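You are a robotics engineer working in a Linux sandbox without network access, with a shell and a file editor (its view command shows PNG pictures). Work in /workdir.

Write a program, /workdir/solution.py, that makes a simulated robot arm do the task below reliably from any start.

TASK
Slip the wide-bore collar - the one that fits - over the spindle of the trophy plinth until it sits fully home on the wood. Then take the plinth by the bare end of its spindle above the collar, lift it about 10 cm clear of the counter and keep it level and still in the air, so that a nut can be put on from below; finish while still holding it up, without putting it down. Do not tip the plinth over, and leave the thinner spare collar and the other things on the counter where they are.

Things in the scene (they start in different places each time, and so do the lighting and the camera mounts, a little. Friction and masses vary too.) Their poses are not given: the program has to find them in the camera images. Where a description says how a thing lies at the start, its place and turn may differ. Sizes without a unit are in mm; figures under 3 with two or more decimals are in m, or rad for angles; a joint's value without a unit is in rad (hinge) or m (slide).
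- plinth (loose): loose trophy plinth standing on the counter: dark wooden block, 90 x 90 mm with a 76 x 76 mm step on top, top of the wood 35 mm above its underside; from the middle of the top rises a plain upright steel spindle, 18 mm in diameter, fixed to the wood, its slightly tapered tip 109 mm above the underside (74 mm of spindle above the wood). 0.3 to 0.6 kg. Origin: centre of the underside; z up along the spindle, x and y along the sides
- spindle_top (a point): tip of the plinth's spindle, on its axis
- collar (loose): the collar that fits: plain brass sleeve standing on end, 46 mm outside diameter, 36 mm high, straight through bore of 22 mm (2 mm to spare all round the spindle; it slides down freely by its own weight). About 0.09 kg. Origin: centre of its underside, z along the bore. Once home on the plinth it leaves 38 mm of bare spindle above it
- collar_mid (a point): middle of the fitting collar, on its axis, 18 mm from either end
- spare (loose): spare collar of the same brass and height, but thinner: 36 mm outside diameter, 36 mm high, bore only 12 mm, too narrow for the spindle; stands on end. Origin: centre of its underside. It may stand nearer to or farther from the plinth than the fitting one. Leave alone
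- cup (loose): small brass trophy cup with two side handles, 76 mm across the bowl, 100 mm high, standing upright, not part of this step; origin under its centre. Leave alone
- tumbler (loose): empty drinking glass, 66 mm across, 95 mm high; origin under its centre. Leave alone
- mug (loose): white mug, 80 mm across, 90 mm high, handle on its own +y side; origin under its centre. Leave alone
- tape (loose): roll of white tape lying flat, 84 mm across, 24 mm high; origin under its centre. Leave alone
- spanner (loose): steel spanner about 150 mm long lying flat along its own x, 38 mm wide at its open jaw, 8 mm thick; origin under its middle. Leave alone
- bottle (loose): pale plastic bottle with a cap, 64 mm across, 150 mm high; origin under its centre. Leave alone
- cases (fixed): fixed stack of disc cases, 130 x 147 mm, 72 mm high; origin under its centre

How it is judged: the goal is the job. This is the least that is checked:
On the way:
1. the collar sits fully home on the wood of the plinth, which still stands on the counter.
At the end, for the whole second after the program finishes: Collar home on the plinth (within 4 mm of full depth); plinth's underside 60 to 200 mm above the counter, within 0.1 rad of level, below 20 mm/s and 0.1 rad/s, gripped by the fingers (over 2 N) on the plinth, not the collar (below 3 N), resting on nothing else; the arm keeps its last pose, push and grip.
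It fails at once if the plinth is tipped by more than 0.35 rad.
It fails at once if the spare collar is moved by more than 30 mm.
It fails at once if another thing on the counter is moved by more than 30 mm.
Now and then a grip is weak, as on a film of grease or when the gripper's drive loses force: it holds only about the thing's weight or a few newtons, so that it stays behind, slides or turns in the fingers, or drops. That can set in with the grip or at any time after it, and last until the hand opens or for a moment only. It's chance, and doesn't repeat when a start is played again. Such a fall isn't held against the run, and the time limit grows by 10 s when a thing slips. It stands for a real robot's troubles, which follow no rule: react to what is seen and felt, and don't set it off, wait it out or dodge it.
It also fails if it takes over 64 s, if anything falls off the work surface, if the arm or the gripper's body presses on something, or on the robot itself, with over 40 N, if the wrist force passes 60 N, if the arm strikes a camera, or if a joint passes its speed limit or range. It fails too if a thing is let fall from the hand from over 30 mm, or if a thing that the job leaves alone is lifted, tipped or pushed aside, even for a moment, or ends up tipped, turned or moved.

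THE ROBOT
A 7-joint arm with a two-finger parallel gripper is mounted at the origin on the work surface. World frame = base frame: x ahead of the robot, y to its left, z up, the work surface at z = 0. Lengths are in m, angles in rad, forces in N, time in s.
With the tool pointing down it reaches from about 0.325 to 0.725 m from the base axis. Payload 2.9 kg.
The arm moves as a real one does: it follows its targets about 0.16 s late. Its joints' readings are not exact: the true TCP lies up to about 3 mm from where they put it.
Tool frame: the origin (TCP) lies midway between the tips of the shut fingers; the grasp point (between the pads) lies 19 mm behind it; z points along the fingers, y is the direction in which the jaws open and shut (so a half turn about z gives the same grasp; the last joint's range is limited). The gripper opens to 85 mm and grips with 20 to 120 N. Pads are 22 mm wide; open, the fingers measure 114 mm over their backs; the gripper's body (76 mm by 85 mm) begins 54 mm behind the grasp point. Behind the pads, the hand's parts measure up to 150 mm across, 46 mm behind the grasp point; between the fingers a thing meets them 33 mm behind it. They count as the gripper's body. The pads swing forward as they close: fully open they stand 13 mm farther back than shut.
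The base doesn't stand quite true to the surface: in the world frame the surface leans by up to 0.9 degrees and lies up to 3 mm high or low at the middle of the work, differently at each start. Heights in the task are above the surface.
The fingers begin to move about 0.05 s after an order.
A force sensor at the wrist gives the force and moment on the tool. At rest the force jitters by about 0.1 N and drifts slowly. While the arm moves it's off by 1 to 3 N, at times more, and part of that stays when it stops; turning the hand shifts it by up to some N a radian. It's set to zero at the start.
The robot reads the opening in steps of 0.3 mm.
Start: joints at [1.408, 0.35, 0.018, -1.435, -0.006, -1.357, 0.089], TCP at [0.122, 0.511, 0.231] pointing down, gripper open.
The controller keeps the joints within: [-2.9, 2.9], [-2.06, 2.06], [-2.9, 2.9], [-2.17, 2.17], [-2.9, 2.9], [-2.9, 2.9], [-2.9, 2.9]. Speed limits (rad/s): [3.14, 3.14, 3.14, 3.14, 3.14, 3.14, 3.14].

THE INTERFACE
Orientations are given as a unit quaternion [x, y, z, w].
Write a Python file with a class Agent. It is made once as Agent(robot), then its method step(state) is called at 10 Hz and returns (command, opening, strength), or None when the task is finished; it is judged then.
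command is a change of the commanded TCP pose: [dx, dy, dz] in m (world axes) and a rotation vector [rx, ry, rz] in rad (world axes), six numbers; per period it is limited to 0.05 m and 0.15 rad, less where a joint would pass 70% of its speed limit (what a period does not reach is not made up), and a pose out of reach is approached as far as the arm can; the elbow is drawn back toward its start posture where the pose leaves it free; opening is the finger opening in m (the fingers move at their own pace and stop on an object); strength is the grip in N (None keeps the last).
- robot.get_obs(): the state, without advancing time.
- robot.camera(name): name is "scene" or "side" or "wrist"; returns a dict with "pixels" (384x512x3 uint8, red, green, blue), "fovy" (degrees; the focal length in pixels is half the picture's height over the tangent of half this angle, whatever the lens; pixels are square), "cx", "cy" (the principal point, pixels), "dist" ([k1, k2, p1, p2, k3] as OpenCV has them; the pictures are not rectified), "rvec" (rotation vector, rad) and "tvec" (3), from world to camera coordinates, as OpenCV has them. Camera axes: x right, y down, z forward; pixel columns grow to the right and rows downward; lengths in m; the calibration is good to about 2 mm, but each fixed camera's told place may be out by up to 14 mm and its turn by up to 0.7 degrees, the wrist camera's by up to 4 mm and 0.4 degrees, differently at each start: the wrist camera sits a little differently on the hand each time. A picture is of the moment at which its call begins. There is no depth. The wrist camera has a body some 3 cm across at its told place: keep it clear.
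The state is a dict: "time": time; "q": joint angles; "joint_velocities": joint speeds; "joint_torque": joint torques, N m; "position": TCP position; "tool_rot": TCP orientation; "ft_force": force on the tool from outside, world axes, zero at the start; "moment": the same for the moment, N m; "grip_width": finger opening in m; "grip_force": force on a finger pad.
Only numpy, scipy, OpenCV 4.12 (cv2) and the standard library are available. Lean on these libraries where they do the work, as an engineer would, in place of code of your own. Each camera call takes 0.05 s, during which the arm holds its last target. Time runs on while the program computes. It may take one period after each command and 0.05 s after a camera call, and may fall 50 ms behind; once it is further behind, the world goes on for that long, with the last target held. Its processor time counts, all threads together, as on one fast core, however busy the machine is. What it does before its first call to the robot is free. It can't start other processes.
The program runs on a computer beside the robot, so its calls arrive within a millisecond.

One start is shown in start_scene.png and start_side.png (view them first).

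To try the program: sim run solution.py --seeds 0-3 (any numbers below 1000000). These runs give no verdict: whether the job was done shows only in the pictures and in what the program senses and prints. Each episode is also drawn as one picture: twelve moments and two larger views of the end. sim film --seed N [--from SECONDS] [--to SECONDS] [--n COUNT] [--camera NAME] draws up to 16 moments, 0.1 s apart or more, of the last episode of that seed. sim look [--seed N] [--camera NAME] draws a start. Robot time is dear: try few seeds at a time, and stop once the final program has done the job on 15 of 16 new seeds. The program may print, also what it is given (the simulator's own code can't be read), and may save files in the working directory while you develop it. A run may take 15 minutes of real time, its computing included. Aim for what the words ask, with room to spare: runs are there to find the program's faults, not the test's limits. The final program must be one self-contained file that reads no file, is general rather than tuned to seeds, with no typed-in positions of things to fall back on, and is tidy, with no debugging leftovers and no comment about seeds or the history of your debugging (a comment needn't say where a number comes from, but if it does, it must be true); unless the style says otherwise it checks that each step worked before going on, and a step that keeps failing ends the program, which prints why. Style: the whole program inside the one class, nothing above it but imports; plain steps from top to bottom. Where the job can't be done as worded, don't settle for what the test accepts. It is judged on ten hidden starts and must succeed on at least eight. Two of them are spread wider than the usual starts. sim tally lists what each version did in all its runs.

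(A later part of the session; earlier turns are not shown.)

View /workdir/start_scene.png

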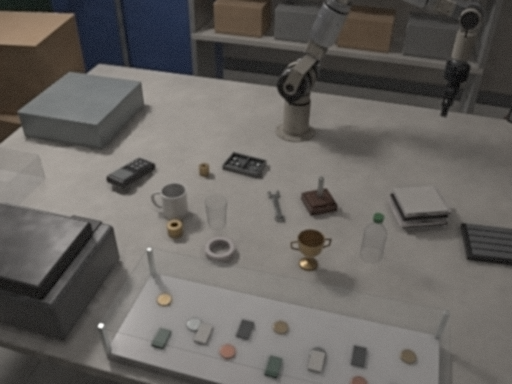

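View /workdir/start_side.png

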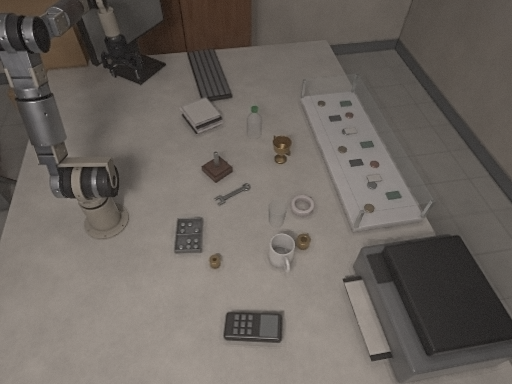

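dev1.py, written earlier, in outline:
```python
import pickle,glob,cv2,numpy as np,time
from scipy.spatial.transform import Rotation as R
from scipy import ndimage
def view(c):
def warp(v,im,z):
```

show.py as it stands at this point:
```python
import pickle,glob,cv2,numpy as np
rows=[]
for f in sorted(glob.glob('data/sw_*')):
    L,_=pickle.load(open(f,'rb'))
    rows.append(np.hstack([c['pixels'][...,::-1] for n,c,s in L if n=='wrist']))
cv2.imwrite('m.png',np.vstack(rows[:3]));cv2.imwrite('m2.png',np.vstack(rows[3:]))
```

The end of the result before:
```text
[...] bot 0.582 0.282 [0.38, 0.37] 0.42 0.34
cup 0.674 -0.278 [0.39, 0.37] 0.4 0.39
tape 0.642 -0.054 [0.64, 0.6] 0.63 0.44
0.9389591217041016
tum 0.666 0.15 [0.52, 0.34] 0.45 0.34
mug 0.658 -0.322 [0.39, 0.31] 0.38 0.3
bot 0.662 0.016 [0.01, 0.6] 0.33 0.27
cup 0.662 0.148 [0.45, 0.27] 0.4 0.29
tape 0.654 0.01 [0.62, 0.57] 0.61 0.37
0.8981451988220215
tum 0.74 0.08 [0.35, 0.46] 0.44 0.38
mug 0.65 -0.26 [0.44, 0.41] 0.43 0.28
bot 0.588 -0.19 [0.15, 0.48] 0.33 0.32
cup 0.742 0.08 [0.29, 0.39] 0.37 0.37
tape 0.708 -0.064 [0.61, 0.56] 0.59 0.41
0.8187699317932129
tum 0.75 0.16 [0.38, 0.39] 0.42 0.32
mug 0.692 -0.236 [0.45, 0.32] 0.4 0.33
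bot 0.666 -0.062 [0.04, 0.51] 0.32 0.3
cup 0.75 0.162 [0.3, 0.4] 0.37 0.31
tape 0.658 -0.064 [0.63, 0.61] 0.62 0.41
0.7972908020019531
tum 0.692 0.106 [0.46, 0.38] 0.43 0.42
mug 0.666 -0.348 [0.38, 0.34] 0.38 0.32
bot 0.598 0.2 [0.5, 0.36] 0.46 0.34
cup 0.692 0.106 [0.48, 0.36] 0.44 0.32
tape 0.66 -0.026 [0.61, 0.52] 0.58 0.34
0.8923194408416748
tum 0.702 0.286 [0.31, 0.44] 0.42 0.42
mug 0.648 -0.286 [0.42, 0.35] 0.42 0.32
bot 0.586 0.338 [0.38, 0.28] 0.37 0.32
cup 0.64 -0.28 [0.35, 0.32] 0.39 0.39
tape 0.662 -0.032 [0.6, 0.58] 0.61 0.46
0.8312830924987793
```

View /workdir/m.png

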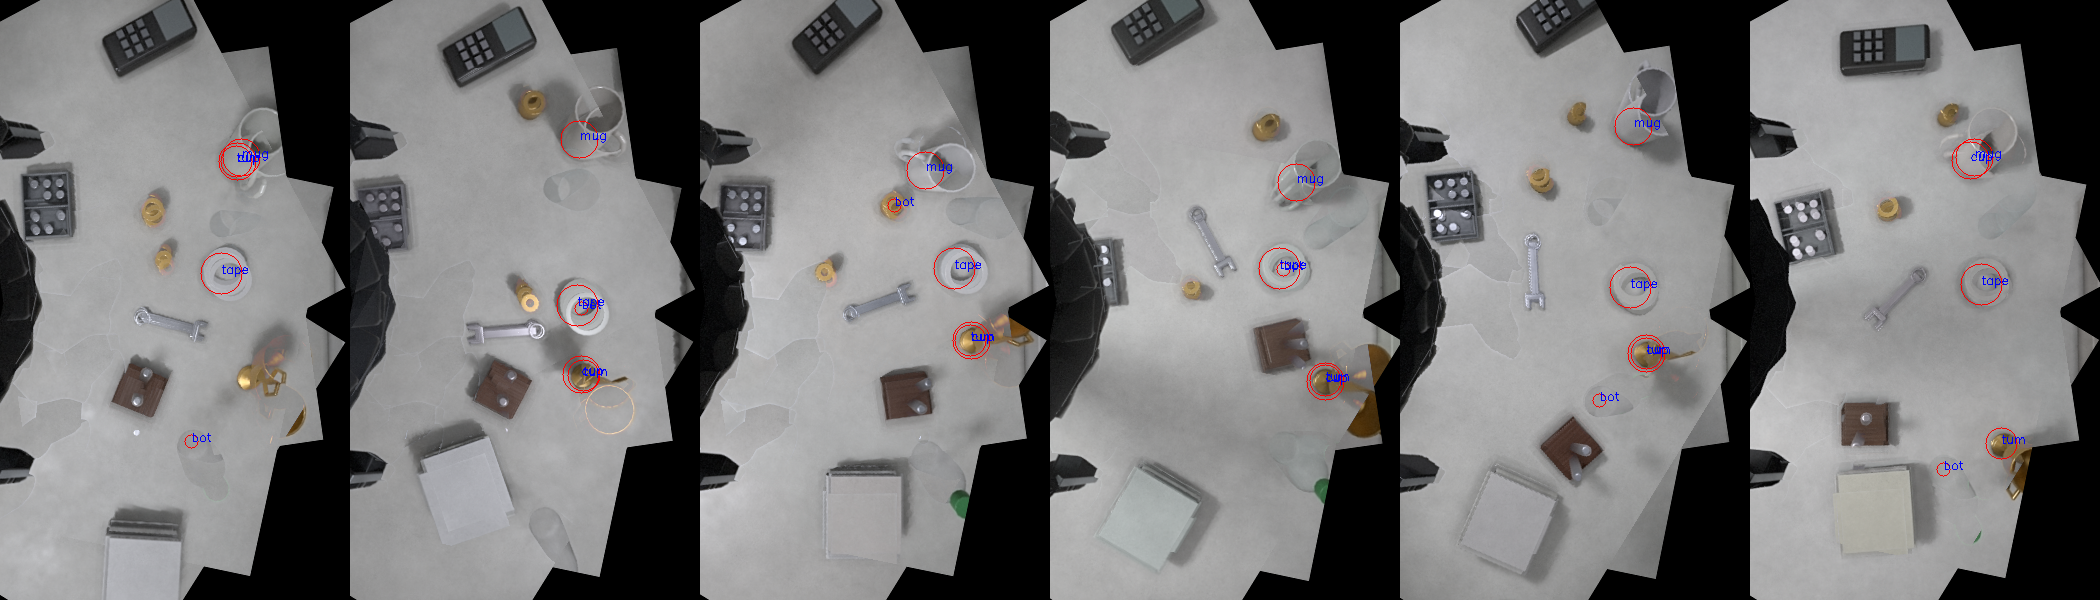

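```bash
cd /workdir; python3 -c "import matplotlib" ; cat > dev2.py <<'E'
from dev1 import *
rows=[]
for f in sorted(glob.glob('data/sw_*')):
    L,tr=pickle.load(open(f,'rb'))
    m=[x for x in L if x[0]=='mov'][0]; w=[x for x in L if x[0]=='wrist'][2]
    for n,c,s in (m,w):
        v=view(c); p=-v['R'].T@v['t']; T=R.from_quat(s['tool_rot'])
        r,g,b=v['img'].transpose(2,0,1)
        mask=((g-b)/(r+g+b+.1)>.08).astype(np.uint8)
        n_,lab,st,cen=cv2.connectedComponentsWithStats(mask)
        out=[]
        for k in range(1,n_):
            if 200<st[k,4]<1500:
                d=v['R'].T@np.linalg.solve(v['K'],[*cen[k],1]); out.append((p+d*(.018-p[2])/d[2])[:2].round(4))
        print(n,T.inv().apply(p-s['position']).round(4),out)
rows=np.hstack([m[1]['pixels'],w[1]['pixels']])[...,::-1]
cv2.imwrite('m.png',cv2.resize(rows,None,fx=1.8,fy=1.8))
for s in tr[:34]: print(round(s['time'],2),s['position'].round(4),s['q'].round(3))
E
python3 dev2.py
```

View /workdir/m.png

```text
mov [ 0.0731  0.0013 -0.1425] [array([ 0.5257, -0.0826]), array([ 0.5032, -0.1769])]
wrist [ 0.0731  0.0013 -0.1425] [array([ 0.5258, -0.0822]), array([ 0.5031, -0.1768])]
mov [ 0.0731  0.0013 -0.1425] [array([ 0.5561, -0.3807]), array([ 0.5478, -0.013 ])]
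wrist [ 0.0731  0.0013 -0.1425] [array([ 0.5562, -0.381 ]), array([ 0.5477, -0.0123])]
mov [ 0.0731  0.0013 -0.1425] [array([ 0.5798, -0.1869]), array([ 0.4514, -0.0581])]
wrist [ 0.0731  0.0013 -0.1425] [array([ 0.5804, -0.1871]), array([ 0.452 , -0.0577])]
mov [ 0.0731  0.0013 -0.1425] [array([ 0.6247, -0.3392]), array([ 0.4839, -0.0197])]
wrist [ 0.0731  0.0013 -0.1425] [array([ 0.6248, -0.3396]), array([ 0.4838, -0.0192])]
mov [ 0.0731  0.0013 -0.1425] [array([0.6471, 0.2968]), array([ 0.5471, -0.3671]), array([ 0.4776, -0.2409])]
wrist [ 0.0731  0.0013 -0.1425] [array([ 0.5482, -0.3658]), array([ 0.4783, -0.2399])]
mov [ 0.0731  0.0013 -0.1425] [array([0.7001, 0.2774]), array([ 0.5892, -0.3648]), array([ 0.4744, -0.1839])]
wrist [ 0.0731  0.0013 -0.1425] [array([0.6993, 0.272 ]), array([ 0.5893, -0.3644]), array([ 0.4742, -0.1836])]
0.0 [0.1159 0.5125 0.2282] [ 1.412e+00  3.550e-01  2.200e-02 -1.435e+00 -1.000e-03 -1.356e+00
  9.100e-02]
0.2 [0.116  0.5125 0.2282] [ 1.412e+00  3.550e-01  2.200e-02 -1.435e+00 -1.000e-03 -1.356e+00
  9.100e-02]
0.3 [0.1186 0.5117 0.2296] [ 1.410e+00  3.510e-01  1.800e-02 -1.436e+00 -1.000e-03 -1.353e+00
  9.100e-02]
0.4 [0.1276 0.5048 0.232 ] [ 1.404  0.335  0.006 -1.454 -0.003 -1.344  0.095]
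0.5 [0.1408 0.4931 0.2347] [ 1.394  0.31  -0.013 -1.482 -0.004 -1.329  0.101]
0.6 [0.1576 0.478  0.2382] [ 1.38   0.279 -0.038 -1.517 -0.006 -1.31   0.109]
0.7 [0.1774 0.46   0.2421] [ 1.362  0.245 -0.067 -1.554 -0.009 -1.288  0.117]
0.8 [0.1998 0.4381 0.2464] [ 1.34   0.208 -0.1   -1.593 -0.013 -1.269  0.126]
0.9 [0.2247 0.4154 0.2511] [ 1.314  0.172 -0.135 -1.628 -0.019 -1.245  0.135]
1.0 [0.2506 0.3914 0.256 ] [ 1.282  0.139 -0.171 -1.658 -0.025 -1.221  0.141]
1.1 [0.2769 0.3669 0.2607] [ 1.247  0.11  -0.207 -1.682 -0.031 -1.199  0.144]
1.2 [0.3026 0.3427 0.2654] [ 1.208  0.088 -0.241 -1.698 -0.034 -1.177  0.145]
1.3 [0.3271 0.3195 0.2698] [ 1.167  0.073 -0.272 -1.707 -0.035 -1.158  0.144]
1.4 [0.3499 0.2978 0.2739] [ 1.126  0.064 -0.299 -1.71  -0.036 -1.14   0.138]
1.5 [0.3704 0.2771 0.2771] [ 1.084  0.06  -0.32  -1.71  -0.035 -1.125  0.132]
1.6 [0.387  0.2577 0.2782] [ 1.044  0.059 -0.338 -1.71  -0.031 -1.112  0.126]
1.7 [0.3982 0.2439 0.2794] [ 1.016  0.059 -0.35  -1.709 -0.026 -1.104  0.12 ]
1.8 [0.4034 0.2419 0.2813] [ 0.999  0.059 -0.347 -1.705 -0.021 -1.097  0.117]
1.9 [0.4057 0.2414 0.2821] [ 0.988  0.059 -0.341 -1.704 -0.02  -1.094  0.116]
2.0 [0.4057 0.2434 0.2821] [ 0.98   0.059 -0.329 -1.704 -0.02  -1.093  0.116]
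2.1 [0.4044 0.2468 0.2826] [ 0.978  0.058 -0.32  -1.704 -0.02  -1.093  0.116]
2.25 [0.4051 0.2467 0.2835] [ 0.968  0.055 -0.312 -1.704 -0.02  -1.092  0.117]
2.35 [0.4081 0.2415 0.2845] [ 0.954  0.053 -0.31  -1.704 -0.02  -1.092  0.118]
2.45 [0.4134 0.2306 0.2852] [ 0.932  0.05  -0.313 -1.706 -0.02  -1.092  0.121]
2.55 [0.4222 0.2086 0.2846] [ 0.9    0.047 -0.329 -1.71  -0.023 -1.092  0.123]
2.65 [0.4323 0.1832 0.2847] [ 0.862  0.047 -0.347 -1.711 -0.023 -1.092  0.124]
2.75 [0.4421 0.1549 0.2849] [ 0.82   0.047 -0.368 -1.71  -0.023 -1.092  0.123]
2.85 [0.4507 0.128  0.2835] [ 0.775  0.054 -0.385 -1.708 -0.021 -1.092  0.12 ]
2.95 [0.4589 0.1043 0.2836] [ 0.732  0.061 -0.398 -1.701 -0.017 -1.091  0.116]
3.05 [0.4633 0.0902 0.2839] [ 0.706  0.066 -0.405 -1.696 -0.013 -1.091  0.114]
3.15 [0.4651 0.0889 0.2836] [ 0.691  0.069 -0.396 -1.694 -0.012 -1.092  0.114]
3.25 [0.4657 0.0915 0.2833] [ 0.682  0.07  -0.382 -1.693 -0.011 -1.091  0.114]
3.35 [0.4655 0.095  0.283 ] [ 0.68   0.07  -0.373 -1.693 -0.011 -1.092  0.114]
3.5 [0.4663 0.0946 0.2829] [ 0.667  0.07  -0.362 -1.693 -0.011 -1.092  0.116]
Traceback (most recent call last):
  File "<string>", line 1, in <module>
    import matplotlib
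ModuleNotFoundError: No module named 'matplotlib'
```

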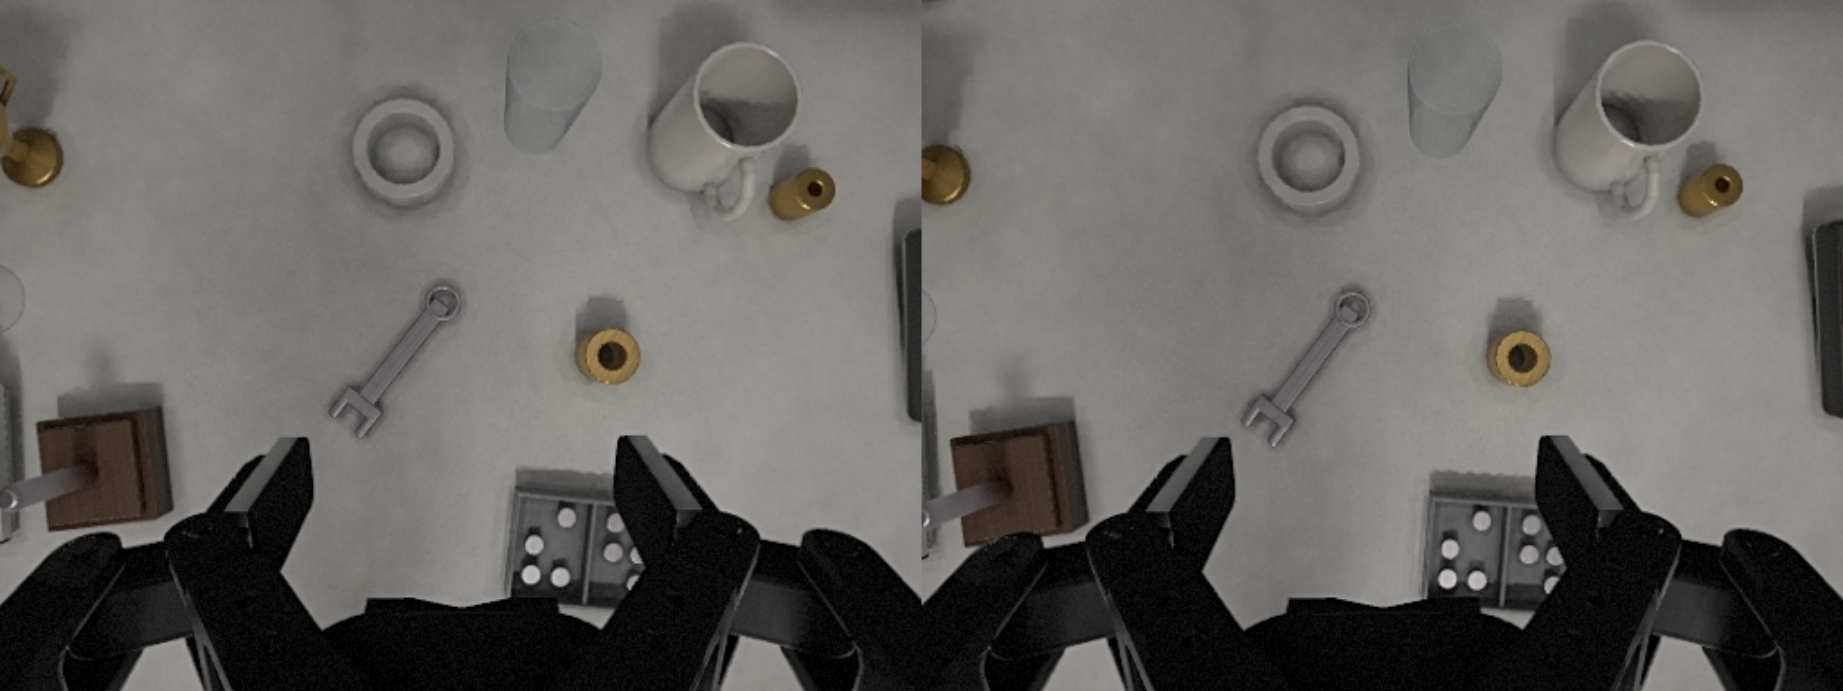

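```bash
cd /workdir; cat > probe2.py <<'E'
import numpy as np, pickle, time, cv2
from scipy.spatial.transform import Rotation as R
class Agent:
    def __init__(s, robot): s.r=robot; s.g=s.main(); s.log=[]; s.tr=[]; s.o=0.085
    def step(s, st):
        s.st=st
        c=next(s.g,None); s.tr.append((st,s.p.copy(),s.R.as_quat()))
        if c is None: pickle.dump((s.log,s.tr),open('/workdir/data/p2_%d.pkl'%time.time_ns(),'wb'))
        return c
    def go(s,p,Rm,T,smooth=True):
        p0,R0=s.p.copy(),s.R; p=np.array(p)
        rv=(Rm*R0.inv()).as_rotvec(); n=int(round(T*10))
        for i in range(1,n+1):
            u=i/n
            if smooth: u=u**3*(10-15*u+6*u*u)
            pn=p0+(p-p0)*u; Rn=R.from_rotvec(rv*u)*R0
            c=np.r_[pn-s.p,(Rn*s.R.inv()).as_rotvec()]; s.p,s.R=pn,Rn
            yield c,s.o,40
    def wait(s,n):
        for i in range(n): yield np.zeros(6),s.o,40
    def snap(s,n):
        c=s.r.camera('wrist'); s.log.append((n,c,s.st)); return c
    def blobs(s,c,kind,z):
        f=192/np.tan(np.radians(c['fovy'])/2)
        K=np.array([[f,0,c['cx']],[0,f,c['cy']],[0,0,1]])
        img=cv2.GaussianBlur(cv2.undistort(c['pixels'],K,np.array(c['dist'])).astype(np.float32),(0,0),1)
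        img/=np.median(img[:235:4,::4].reshape(-1,3),0)
        Rm=R.from_rotvec(c['rvec']).as_matrix(); p=-Rm.T@c['tvec']
        r,g,b=img.transpose(2,0,1); t=r+g+b+.15
        m=((g-b)/t>.07)&(r>g) if kind=='brass' else ((r-g)/t>.04)&((g-b)/t<.06)
        n,lab,st,cen=cv2.connectedComponentsWithStats(m.astype(np.uint8)); out=[]
        for k in range(1,n):
            if st[k,4]>150 and st[k,0]>3 and st[k,1]>3 and st[k,0]+st[k,2]<508:
                d=Rm.T@np.linalg.solve(K,[*cen[k],1]); q=p+d*(z-p[2])/d[2]
                out.append((np.hypot(*(q-p)[:2]),st[k,4]*((p[2]-z)/f)**2*1e6,q))
        return out
    def main(s):
        s.p=s.st['position'].copy(); s.R=R.from_quat(s.st['tool_rot'])
        s.snap('start'); br=[];wd=[]
        for k,az in enumerate(np.linspace(.75,-.75,7)):
            Rm=R.from_euler('ZYX',[az,-0.29,np.pi])
            p=np.array([0.52*np.cos(az),0.52*np.sin(az),0.32])
            yield from s.go(p,Rm,1.4 if k==0 else 0.5,k==0)
            if k==6: yield from s.wait(2)
            c=s.snap('sweep'); br+=s.blobs(c,'brass',.022); wd+=s.blobs(c,'wood',.03)
        col=min([b for b in br if 1550<b[1]<2400 and b[0]<.16 and b[2][1]<.1],key=lambda b:b[0])[2]
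        pl=min([b for b in wd if b[1]>5000],key=lambda b:b[0])[2]
        print(col,pl)
        D=R.from_euler('ZYX',[0,0,np.pi])
        yield from s.go([*col[:2],.13],D,1.6); yield from s.wait(5)
        c=s.snap('collar'); col=min(s.blobs(c,'brass',.02),key=lambda b:np.linalg.norm(b[2]-col))[2]; print(col)
        s.o=.07
        yield from s.go([*col[:2],.06],D,.8); yield from s.wait(3); s.snap('collar')
        yield from s.go([*col[:2],.014],D,.8); yield from s.wait(4); s.snap('collar')
        s.o=0; yield from s.wait(8); s.snap('held')
        yield from s.go([*col[:2],.17],D,1.2); yield from s.wait(2); s.snap('held')
        yield from s.go([pl[0]-.073,pl[1],.17],D,1.6); yield from s.wait(5); s.snap('spindle')
        yield from s.go([pl[0]-.04,pl[1],.145],D,.8); yield from s.wait(5); s.snap('spindle')
        yield from s.go([pl[0],pl[1],.14],D,.8); yield from s.wait(20); s.snap('spindle')
E
sim run probe2.py --seeds 0,4,5; cat > show.py <<'E'
import pickle,glob,cv2,numpy as np
np.set_printoptions(suppress=True,linewidth=200)
from scipy.spatial.transform import Rotation as R
rows=[]
for f in sorted(glob.glob('data/p2_*')):
    L,tr=pickle.load(open(f,'rb'))
    im=[c['pixels'][...,::-1] for n,c,s in L if n not in('sweep','start')]
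    rows+= [np.hstack(im[:4]),np.hstack(im[4:])]
cv2.imwrite('m.png',np.vstack(rows))
L,tr=pickle.load(open(sorted(glob.glob('data/p2_*'))[0],'rb'))
for (s,_,_),(_,p,q) in zip(tr[60:],tr[59:]): print(round(s['time'],2),(p*1e3).round(1),((s['position']-p)*1e3).round(1),((R.from_quat(s['tool_rot'])*R.from_quat(q).inv()).as_rotvec()*1e3).round(0),s['ft_force'].round(1),round(s['grip_width'],4),round(s['grip_force'],1),s['q'][:3].round(2))
E
python3 show.py
```

View /workdir/m.png

```text
seed 0: ran (19.5 s)
  peaks (forces smoothed over 0.04 s; joint_speed as a share of its limit): {'wrist_N': 9.32, 'joint_speed': 0.3}
  printed:
    [ 0.50563659 -0.17254729  0.022     ] [0.47758017 0.17751227 0.03      ]
    [ 0.50121478 -0.17606762  0.02      ]
seed 4: stopped at 5.00 s: the program stopped with an error, or used up its computing time (5.0 s)
  peaks (forces smoothed over 0.04 s; joint_speed as a share of its limit): {'wrist_N': 2.72, 'joint_speed': 0.17}
  printed:
    Traceback (most recent call last):
      File "/workdir/probe2.py", line 7, in step
        c=next(s.g,None); s.tr.append((st,s.p.copy(),s.R.as_quat()))
      File "/workdir/probe2.py", line 46, in main
        col=min([b for b in br if 1550<b[1]<2400 and b[0]<.16 and b[2][1]<.1],key=lambda b:b[0])[2]
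            ~~~^^^^^^^^^^^^^^^^^^^^^^^^^^^^^^^^^^^^^^^^^^^^^^^^^^^^^^^^^^^^^^^^^^^^^^^^^^^^^^^^^
    ValueError: min() iterable argument is empty
seed 5: ran (19.5 s)
  peaks (forces smoothed over 0.04 s; joint_speed as a share of its limit): {'wrist_N': 11.39, 'joint_speed': 0.3}
  printed:
    [ 0.47557921 -0.19964004  0.022     ] [0.43922506 0.1256767  0.03      ]
    [ 0.47365741 -0.19938313  0.02      ]
seed 0 drawn, picture: /workdir/pics/film_11_0.png
seed 4 drawn, picture: /workdir/pics/film_11_4.png
seed 5 drawn, picture: /workdir/pics/film_11_5.png
3 run
6.4 [ 474.1 -202.1  133. ] [ -4.9 -10.5  18. ] [-10. -26. -48.] [ 0.5  0.3 -0.9] 0.0849 0.0 [-0.23  0.4  -0.14]
6.5 [ 475.4 -200.   130.4] [-2.8 -6.2 11.4] [ -6. -16. -27.] [ 1.4 -0.3 -0.7] 0.0849 0.0 [-0.23  0.41 -0.12]
6.6 [ 475.6 -199.6  130. ] [-1.  -2.7  6.5] [ -3.  -9. -10.] [ 0.5  0.1 -0.7] 0.0849 0.0 [-0.23  0.42 -0.11]
6.7 [ 475.6 -199.6  130. ] [ 0.3 -0.5  4.3] [-2. -6. -1.] [0.6 0.  0.3] 0.0849 0.0 [-0.23  0.43 -0.1 ]
6.8 [ 475.6 -199.6  130. ] [ 0.8 -0.2  3.6] [-2. -5.  2.] [ 0.4 -0.5 -0. ] 0.0849 0.0 [-0.24  0.43 -0.1 ]
6.9 [ 475.6 -199.6  130. ] [ 1.  -0.5  3.4] [-2. -5.  3.] [ 0.4 -0.3 -0.1] 0.0849 0.0 [-0.24  0.43 -0.1 ]
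7.0 [ 475.6 -199.6  130. ] [ 1.1 -0.8  3.2] [-2. -4.  2.] [ 0.6 -0.3  0. ] 0.0849 0.0 [-0.24  0.43 -0.09]
7.1 [ 475.6 -199.6  130. ] [ 0.6 -0.8  2.6] [-1. -3.  1.] [ 0.4 -0.4 -0. ] 0.0849 0.0 [-0.25  0.43 -0.09]
7.25 [ 475.5 -199.6  128.9] [ 0.4 -0.9  3.2] [-1. -2.  1.] [ 0.3 -0.6  0.1] 0.0793 0.0 [-0.25  0.43 -0.09]
7.35 [ 475.4 -199.6  122.8] [ 0.8 -1.   8.5] [-1. -3.  1.] [ 0.3 -0.3  0.1] 0.0701 0.0 [-0.25  0.43 -0.08]
7.45 [ 475.1 -199.6  110.7] [ 1.3 -1.2 16.9] [-2. -6.  1.] [ 0.3 -0.7  0.6] 0.0701 0.0 [-0.25  0.43 -0.08]
7.55 [ 474.6 -199.5   95. ] [ 1.5 -1.2 23.3] [-2. -5.  0.] [-0.3 -0.3  0.7] 0.0701 0.0 [-0.25  0.44 -0.08]
7.65 [ 474.2 -199.5   79.3] [ 1.4 -1.3 25.7] [-2. -4.  0.] [ 0.5 -0.3 -0. ] 0.0701 0.0 [-0.26  0.45 -0.08]
7.75 [ 473.9 -199.4   67.2] [ 1.1 -1.5 23.3] [-3. -3.  0.] [ 0.3  0.1 -0.5] 0.0701 0.0 [-0.26  0.47 -0.08]
7.85 [ 473.7 -199.4   61.1] [ 0.6 -1.5 16.7] [-3. -2.  1.] [ 0.3 -0.9 -0.8] 0.0701 0.0 [-0.26  0.49 -0.07]
7.95 [ 473.7 -199.4   60. ] [ 0.3 -1.5  9.4] [-3. -2.  1.] [ 0.4  0.  -0.6] 0.0701 0.0 [-0.26  0.5  -0.07]
8.05 [ 473.7 -199.4   60. ] [ 0.4 -1.5  5.4] [-3. -3.  1.] [ 0.8 -0.  -0.3] 0.0701 0.0 [-0.26  0.5  -0.07]
8.15 [ 473.7 -199.4   60. ] [ 0.5 -1.3  3.9] [-3. -3.  2.] [ 0.3 -0.2  0.1] 0.0701 0.0 [-0.26  0.5  -0.07]
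8.25 [ 473.7 -199.4   60. ] [ 0.6 -1.1  3.3] [-2. -4.  1.] [0.3 0.1 0.1] 0.0701 0.0 [-0.27  0.5  -0.07]
8.4 [ 473.7 -199.4   59.3] [ 0.7 -0.7  3.7] [-1. -4.  1.] [ 0.4 -0.1 -0. ] 0.0701 0.0 [-0.27  0.5  -0.06]
8.5 [ 473.7 -199.4   55.2] [ 0.8 -0.7  6.9] [-1. -5. -0.] [ 0.5 -0.   0.3] 0.0701 0.0 [-0.27  0.5  -0.06]
8.6 [ 473.7 -199.4   47.3] [ 0.9 -0.5 11.6] [-0. -5. -0.] [0.5 0.4 0.6] 0.0701 0.0 [-0.27  0.51 -0.06]
8.7 [ 473.7 -199.4   37. ] [ 0.8 -0.5 15.8] [-0. -5. -1.] [ 1.1 -0.6  0.2] 0.0701 0.0 [-0.27  0.52 -0.06]
8.8 [ 473.7 -199.4   26.7] [ 0.7 -0.5 17.5] [-0. -4. -1.] [0.7 0.3 0.3] 0.0701 0.0 [-0.27  0.53 -0.06]
8.9 [ 473.7 -199.4   18.8] [ 0.5 -0.5 15.8] [-0. -3. -1.] [ 0.6 -0.2  0.1] 0.0701 0.0 [-0.27  0.54 -0.06]
9.0 [ 473.7 -199.4   14.7] [ 0.4 -0.7 11.6] [-1. -3. -0.] [ 0.1 -0.4 -0.1] 0.0701 0.0 [-0.27  0.56 -0.05]
9.1 [ 473.7 -199.4   14. ] [ 0.3 -0.8  6.9] [-1. -3.  0.] [-0.1 -0.2 -0.1] 0.0701 0.0 [-0.28  0.56 -0.05]
9.2 [ 473.7 -199.4   14. ] [ 0.5 -0.8  4.4] [-1. -3.  1.] [ 0.6 -0.2  0.1] 0.0701 0.0 [-0.28  0.57 -0.05]
9.3 [ 473.7 -199.4   14. ] [ 0.6 -0.9  3.4] [-1. -4.  0.] [ 0.5 -0.2  0.3] 0.0701 0.0 [-0.28  0.57 -0.05]
9.4 [ 473.7 -199.4   14. ] [ 0.6 -0.9  3.1] [-1. -4.  1.] [ 0.5 -0.2  0.3] 0.0701 0.0 [-0.28  0.57 -0.05]
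9.5 [ 473.7 -199.4   14. ] [ 0.6 -0.9  3. ] [-1. -4.  0.] [ 0.5 -0.3  0.3] 0.0701 0.0 [-0.28  0.57 -0.05]
9.65 [ 473.7 -199.4   14. ] [ 0.6 -0.9  2.9] [-1. -4.  0.] [ 0.6 -0.3  0.4] 0.0642 0.0 [-0.28  0.57 -0.05]
9.75 [ 473.7 -199.4   14. ] [ 0.5 -0.9  2.8] [-1. -3.  0.] [ 0.4 -0.3  0.2] 0.0496 0.0 [-0.28  0.57 -0.05]
9.85 [ 473.7 -199.4   14. ] [ 1.9 -1.5  3.2] [-3. -8.  3.] [0.9 0.4 6.7] 0.0445 40.8 [-0.28  0.57 -0.05]
9.95 [ 473.7 -199.4   14. ] [ 1.8 -1.5  3.2] [-3. -7.  2.] [1.  0.3 9.7] 0.0445 41.1 [-0.28  0.57 -0.05]
10.05 [ 473.7 -199.4   14. ] [ 1.8 -1.5  3.2] [-3. -7.  2.] [0.7 0.3 9.8] 0.0445 41.1 [-0.28  0.57 -0.04]
10.15 [ 473.7 -199.4   14. ] [ 1.8 -1.5  3.2] [-3. -7.  2.] [ 0.7  0.4 10.1] 0.0445 41.1 [-0.28  0.57 -0.04]
10.25 [ 473.7 -199.4   14. ] [ 1.8 -1.5  3.2] [-3. -6.  2.] [ 0.7  0.3 10.4] 0.0445 41.1 [-0.28  0.57 -0.04]
10.35 [ 473.7 -199.4   14. ] [ 1.8 -1.5  3.2] [-3. -6.  2.] [ 0.7  0.5 10.8] 0.0445 41.1 [-0.28  0.57 -0.04]
10.5 [ 473.7 -199.4   14.8] [ 1.8 -1.5  2.4] [-3. -6.  2.] [ 0.8  0.6 11.2] 0.0445 41.2 [-0.28  0.57 -0.04]
10.6 [ 473.7 -199.4   19.5] [ 1.7 -1.5 -2.4] [-3. -6.  2.] [ 0.7  0.5 11.3] 0.0445 41.2 [-0.28  0.57 -0.04]
10.7 [ 473.7 -199.4   30.1] [  0.4  -0.9 -12.6] [-2. -2.  1.] [ 0.1 -0.2 -1.9] 0.0443 40.8 [-0.28  0.57 -0.04]
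10.8 [ 473.7 -199.4   46.7] [ -3.6   0.7 -23. ] [3. 8. 0.] [ 0.7  0.5 -2.2] 0.0443 40.8 [-0.28  0.56 -0.04]
10.9 [ 473.7 -199.4   68.1] [ -3.    0.3 -29.4] [2. 6. 1.] [-0.3 -0.3 -1. ] 0.0443 40.8 [-0.28  0.53 -0.04]
11.0 [ 473.7 -199.4   92. ] [ -2.2  -0.  -34.5] [1. 5. 1.] [ 0.4 -0.1 -1. ] 0.0443 40.8 [-0.28  0.51 -0.04]
11.1 [ 473.7 -199.4  115.9] [ -1.8  -0.2 -36.6] [1. 4. 1.] [ 0.6  0.2 -1.3] 0.0443 40.8 [-0.28  0.48 -0.04]
11.2 [ 473.7 -199.4  137.3] [ -1.4  -0.3 -35. ] [1. 3. 1.] [ 0.7 -0.2 -0.7] 0.0443 40.8 [-0.28  0.45 -0.04]
11.3 [ 473.7 -199.4  153.9] [ -1.1  -0.4 -29.9] [1. 3. 1.] [ 0.1  0.6 -1. ] 0.0443 40.9 [-0.28  0.42 -0.04]
11.4 [ 473.7 -199.4  164.5] [ -1.   -0.4 -22.2] [0. 2. 1.] [ 0.1  0.  -0.8] 0.0443 40.9 [-0.29  0.4  -0.04]
11.5 [ 473.7 -199.4  169.2] [ -1.   -0.4 -13.5] [0. 2. 1.] [-0.   0.2 -0.8] 0.0443 40.9 [-0.29  0.39 -0.03]
11.6 [ 473.7 -199.4  170. ] [-0.6 -0.5 -5.4] [-0.  1.  1.] [ 0.4  0.4 -0.3] 0.0443 40.9 [-0.29  0.38 -0.03]
11.7 [ 473.7 -199.4  170. ] [-0.3 -0.6 -0.9] [-0. -1.  1.] [ 0.4 -0.1 -0.3] 0.0443 40.9 [-0.29  0.38 -0.03]
11.8 [ 473.7 -199.4  170. ] [-0.  -0.7  1. ] [-1. -2.  0.] [-0.1 -0.5 -0.8] 0.0443 40.9 [-0.29  0.37 -0.03]
11.95 [ 473.4 -198.7  170. ] [ 0.4 -1.4  2.1] [-1. -2.  0.] [ 0.1 -0.3 -1.1] 0.0443 40.9 [-0.29  0.37 -0.03]
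12.05 [ 471.9 -194.2  170. ] [ 2.1 -5.6  2.9] [-1. -4. -1.] [ 0.4 -0.  -1.2] 0.0443 40.9 [-0.29  0.37 -0.03]
12.15 [ 468.4 -183.5  170. ] [  6.  -15.5   4.9] [ -4. -10.  -5.] [ 1.  -0.8 -0.1] 0.0443 40.9 [-0.29  0.37 -0.03]
12.25 [ 462.5 -165.7  170. ] [  6.7 -28.4   4.5] [ -4.  -7. -13.] [ 1.1 -1.9 -0.9] 0.0443 40.9 [-0.28  0.35 -0.03]
12.35 [ 454.3 -140.9  170. ] [  9.6 -38.3   4.2] [ -4.  -5. -13.] [ 0.5 -0.9 -0.6] 0.0443 40.9 [-0.25  0.33 -0.03]
12.45 [ 444.1 -109.9  170. ] [ 15.2 -43.7   4. ] [-1. -6. -6.] [ 0.7 -0.5 -1.4] 0.0443 40.9 [-0.21  0.3  -0.02]
12.55 [432.4 -74.6 170. ] [ 18.6 -50.8   4.4] [-1. -6. -5.] [ 0.5 -0.9 -1.7] 0.0443 40.9 [-0.16  0.26 -0.02]
12.65 [419.9 -36.9 170. ] [ 20.7 -56.8   4.6] [-1. -7. -8.] [ 0.4 -1.7 -1.3] 0.0443 40.9 [-0.11  0.22 -0.01]
12.75 [407.5   0.8 170. ] [ 22.1 -57.8   4.8] [-1. -7. -9.] [ 1.2 -0.3 -1.1] 0.0443 40.9 [-0.04  0.18  0.01]
12.85 [395.8  36.2 170. ] [ 22.1 -54.4   4.9] [ 0. -8. -6.] [ 0.9 -0.4 -0.7] 0.0443 40.9 [0.03 0.14 0.03]
12.95 [385.6  67.2 170. ] [ 20.4 -47.8   5. ] [ 1. -8. -3.] [ 0.2 -0.5 -1.5] 0.0443 40.9 [0.1  0.11 0.06]
13.05 [377.3  92.  170. ] [ 17.5 -40.8   5. ] [ 1. -8. -4.] [-0.1  0.8 -1.3] 0.0443 40.9 [0.16 0.09 0.08]
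13.15 [371.5 109.8 170. ] [ 13.8 -31.5   4.9] [ 1. -8. -4.] [-0.3  1.2 -1.6] 0.0443 40.9 [0.22 0.07 0.1 ]
13.25 [367.9 120.5 170. ] [  9.7 -21.2   4.9] [ 1. -8. -3.] [-0.   1.2 -1.3] 0.0443 40.9 [0.26 0.07 0.12]
13.35 [366.5 125.  170. ] [  5.9 -11.5   4.9] [ 1. -8. -3.] [-0.2  0.9 -1. ] 0.0443 40.9 [0.29 0.06 0.13]
13.45 [366.2 125.7 170. ] [ 3.1 -4.5  4.6] [ 1. -7. -1.] [ 0.5  0.1 -0.9] 0.0443 40.9 [0.31 0.06 0.13]
13.55 [366.2 125.7 170. ] [ 1.4 -0.3  4.4] [ 0. -7.  3.] [ 0.   0.4 -0.8] 0.0443 40.9 [0.32 0.06 0.13]
13.65 [366.2 125.7 170. ] [ 0.8 -0.1  4.4] [-0. -7.  2.] [ 0.4 -0.2 -1. ] 0.0443 40.9 [0.33 0.06 0.12]
13.75 [366.2 125.7 170. ] [ 0.4 -0.7  4.4] [-1. -7.  0.] [ 0.5 -0.5 -0.7] 0.0443 40.9 [0.34 0.06 0.11]
13.85 [366.2 125.7 170. ] [-0.1 -1.3  3.6] [-2. -5. -1.] [ 0.5 -0.2 -0.8] 0.0443 40.9 [0.35 0.06 0.11]
13.95 [366.2 125.7 170. ] [-0.6 -1.9  2.7] [-3. -3. -0.] [ 0.5 -0.3 -0.8] 0.0443 40.9 [0.35 0.07 0.1 ]
14.1 [366.8 125.7 169.6] [-1.5 -2.3  2.2] [-5. -1.  0.] [ 0.1 -0.1 -0.9] 0.0443 40.9 [0.36 0.07 0.09]
14.2 [369.6 125.7 167.4] [-3.  -1.9  4.4] [-4. -3.  1.] [ 0.3 -0.1 -0.7] 0.0443 40.9 [0.37 0.07 0.08]
14.3 [375.3 125.7 163.1] [-6.  -1.6  7.3] [-4. -3.  1.] [ 0.4 -0.1 -0.9] 0.0443 40.9 [0.37 0.08 0.08]
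14.4 [382.7 125.7 157.5] [-8.8 -1.4  9.8] [-3. -4.  1.] [ 0.4 -0.5 -0.4] 0.0443 40.9 [0.37 0.09 0.07]
14.5 [390.1 125.7 151.9] [-10.1  -1.2  10.8] [-2. -4.  1.] [ 0.2 -0.4 -0.7] 0.0443 40.9 [0.37 0.11 0.06]
14.6 [395.8 125.7 147.6] [-9.1 -0.7  9.9] [-2. -3.  1.] [ 0.4 -0.5 -1.1] 0.0443 40.9 [0.37 0.13 0.06]
14.7 [398.7 125.7 145.4] [-6.2 -0.4  7.6] [-2. -3.  2.] [ 0.5 -0.2 -1. ] 0.0443 40.9 [0.37 0.15 0.05]
14.8 [399.2 125.7 145. ] [-2.5 -0.9  5. ] [-2. -3.  1.] [ 0.3 -0.5 -1. ] 0.0443 40.9 [0.37 0.17 0.05]
14.9 [399.2 125.7 145. ] [-0.5 -1.3  3.7] [-2. -4. -0.] [ 0.3 -0.2 -1. ] 0.0443 40.9 [0.37 0.17 0.04]
15.0 [399.2 125.7 145. ] [ 0.2 -1.2  3.2] [-1. -4. -0.] [ 0.3 -0.3 -0.6] 0.0443 40.9 [0.38 0.18 0.04]
15.1 [399.2 125.7 145. ] [ 0.5 -1.1  3. ] [-1. -4. -0.] [ 0.1 -0.1 -0.7] 0.0443 40.9 [0.38 0.18 0.03]
15.2 [399.2 125.7 145. ] [ 0.6 -1.   3. ] [-1. -4.  0.] [-0.  -0.2 -0.7] 0.0443 40.9 [0.39 0.18 0.03]
15.3 [399.2 125.7 145. ] [ 0.5 -0.9  2.9] [-1. -4.  0.] [-0.1 -0.3 -0.7] 0.0443 40.9 [0.39 0.18 0.02]
15.45 [399.9 125.7 144.9] [-0.  -0.8  3. ] [-1. -4.  0.] [ 0.1 -0.2 -0.8] 0.0443 40.9 [0.39 0.18 0.02]
15.55 [403.4 125.7 144.5] [-2.8 -0.8  3.3] [-1. -4.  1.] [-0.1 -0.2 -0.9] 0.0443 40.9 [0.4  0.18 0.01]
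15.65 [410.2 125.7 143.6] [-7.  -0.7  3.9] [-1. -4.  1.] [ 0.1 -0.7 -0.8] 0.0443 40.9 [0.4  0.19 0.01]
15.75 [419.2 125.7 142.5] [-11.2   0.1   4.3] [-1. -3.  3.] [-0.3  0.1 -1.1] 0.0443 40.9 [0.4  0.2  0.01]
15.85 [428.2 125.7 141.4] [-12.5   0.4   4.5] [-1. -4.  3.] [ 0.6 -0.6 -1. ] 0.0443 40.9 [0.39 0.22 0.01]
15.95 [435.1 125.7 140.5] [-10.7   0.3   4.3] [-1. -5.  3.] [ 0.  -0.1 -1.2] 0.0443 40.9 [0.39 0.24 0.  ]
16.05 [438.6 125.7 140.1] [-7.1 -0.2  3.8] [-1. -5.  2.] [ 0.4 -0.3 -1.1] 0.0443 40.9 [0.38 0.25 0.  ]
16.15 [439.2 125.7 140. ] [-2.7 -0.4  3.2] [-1. -5.  1.] [ 0.6 -0.8 -0.7] 0.0443 40.9 [0.38 0.26 0.  ]
16.25 [439.2 125.7 140. ] [-0.3 -0.6  3. ] [-1. -5.  1.] [ 0.5 -0.6 -1.1] 0.0443 40.9 [0.38 0.27 0.  ]
16.35 [439.2 125.7 140. ] [ 0.5 -1.   2.9] [-1. -5. -0.] [ 0.5 -0.4 -0.8] 0.0443 40.9 [ 0.38  0.27 -0.  ]
16.45 [439.2 125.7 140. ] [ 0.8 -1.7  2.9] [-1. -4. -2.] [ 0.7 -0.4 -1. ] 0.0443 40.9 [ 0.38  0.27 -0.  ]
16.55 [439.2 125.7 140. ] [ 0.9 -1.9  2.9] [-1. -4. -2.] [ 0.5 -0.5 -1. ] 0.0443 40.9 [ 0.38  0.27 -0.01]
16.65 [439.2 125.7 140. ] [ 0.8 -1.6  2.9] [-1. -4. -1.] [ 0.5 -0.2 -0.9] 0.0443 40.9 [ 0.38  0.27 -0.01]
16.75 [439.2 125.7 140. ] [ 0.8 -1.4  2.9] [-1. -4. -1.] [ 0.4 -0.3 -0.8] 0.0443 40.9 [ 0.38  0.27 -0.01]
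16.85 [439.2 125.7 140. ] [ 0.6 -1.1  2.9] [-1. -4. -0.] [ 0.4 -0.4 -0.8] 0.0443 40.9 [ 0.38  0.27 -0.01]
16.95 [439.2 125.7 140. ] [ 0.6 -1.   2.9] [-1. -4.  0.] [ 0.3 -0.4 -0.7] 0.0443 40.9 [ 0.39  0.27 -0.01]
17.05 [439.2 125.7 140. ] [ 0.5 -0.9  2.9] [-1. -4.  0.] [ 0.4 -0.4 -0.8] 0.0443 40.9 [ 0.39  0.27 -0.02]
17.15 [439.2 125.7 140. ] [ 0.5 -0.9  2.9] [-1. -4.  1.] [ 0.5 -0.5 -0.7] 0.0443 40.9 [ 0.39  0.27 -0.02]
17.25 [439.2 125.7 140. ] [ 0.5 -0.9  2.8] [-1. -4.  0.] [ 0.3 -0.4 -0.6] 0.0443 40.9 [ 0.39  0.27 -0.02]
17.35 [439.2 125.7 140. ] [ 0.5 -0.8  2.9] [-1. -4.  1.] [ 0.3 -0.4 -0.8] 0.0443 40.9 [ 0.39  0.27 -0.02]
17.45 [439.2 125.7 140. ] [ 0.5 -0.9  2.8] [-1. -4.  1.] [ 0.3 -0.4 -0.8] 0.0443 40.9 [ 0.39  0.28 -0.02]
17.55 [439.2 125.7 140. ] [ 0.5 -0.9  2.9] [-1. -4.  0.] [ 0.3 -0.4 -0.7] 0.0443 40.9 [ 0.39  0.28 -0.02]
17.65 [439.2 125.7 140. ] [ 0.5 -0.9  2.9] [-1. -4.  0.] [ 0.2 -0.4 -0.8] 0.0443 40.9 [ 0.39  0.28 -0.02]
17.75 [439.2 125.7 140. ] [ 0.5 -0.9  2.8] [-1. -4.  0.] [ 0.4 -0.4 -0.9] 0.0443 40.9 [ 0.4   0.28 -0.03]
17.85 [439.2 125.7 140. ] [ 0.5 -0.9  2.9] [-1. -4.  0.] [ 0.3 -0.4 -0.6] 0.0443 40.9 [ 0.4   0.28 -0.03]
17.95 [439.2 125.7 140. ] [ 0.5 -0.9  2.9] [-1. -4.  0.] [ 0.4 -0.5 -0.8] 0.0443 40.9 [ 0.4   0.28 -0.03]
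18.05 [439.2 125.7 140. ] [ 0.5 -0.8  2.9] [-1. -4.  0.] [ 0.4 -0.3 -0.7] 0.0443 40.9 [ 0.4   0.28 -0.03]
18.15 [439.2 125.7 140. ] [ 0.5 -0.9  2.8] [-1. -3.  0.] [ 0.3 -0.5 -0.8] 0.0443 40.9 [ 0.4   0.28 -0.03]
```

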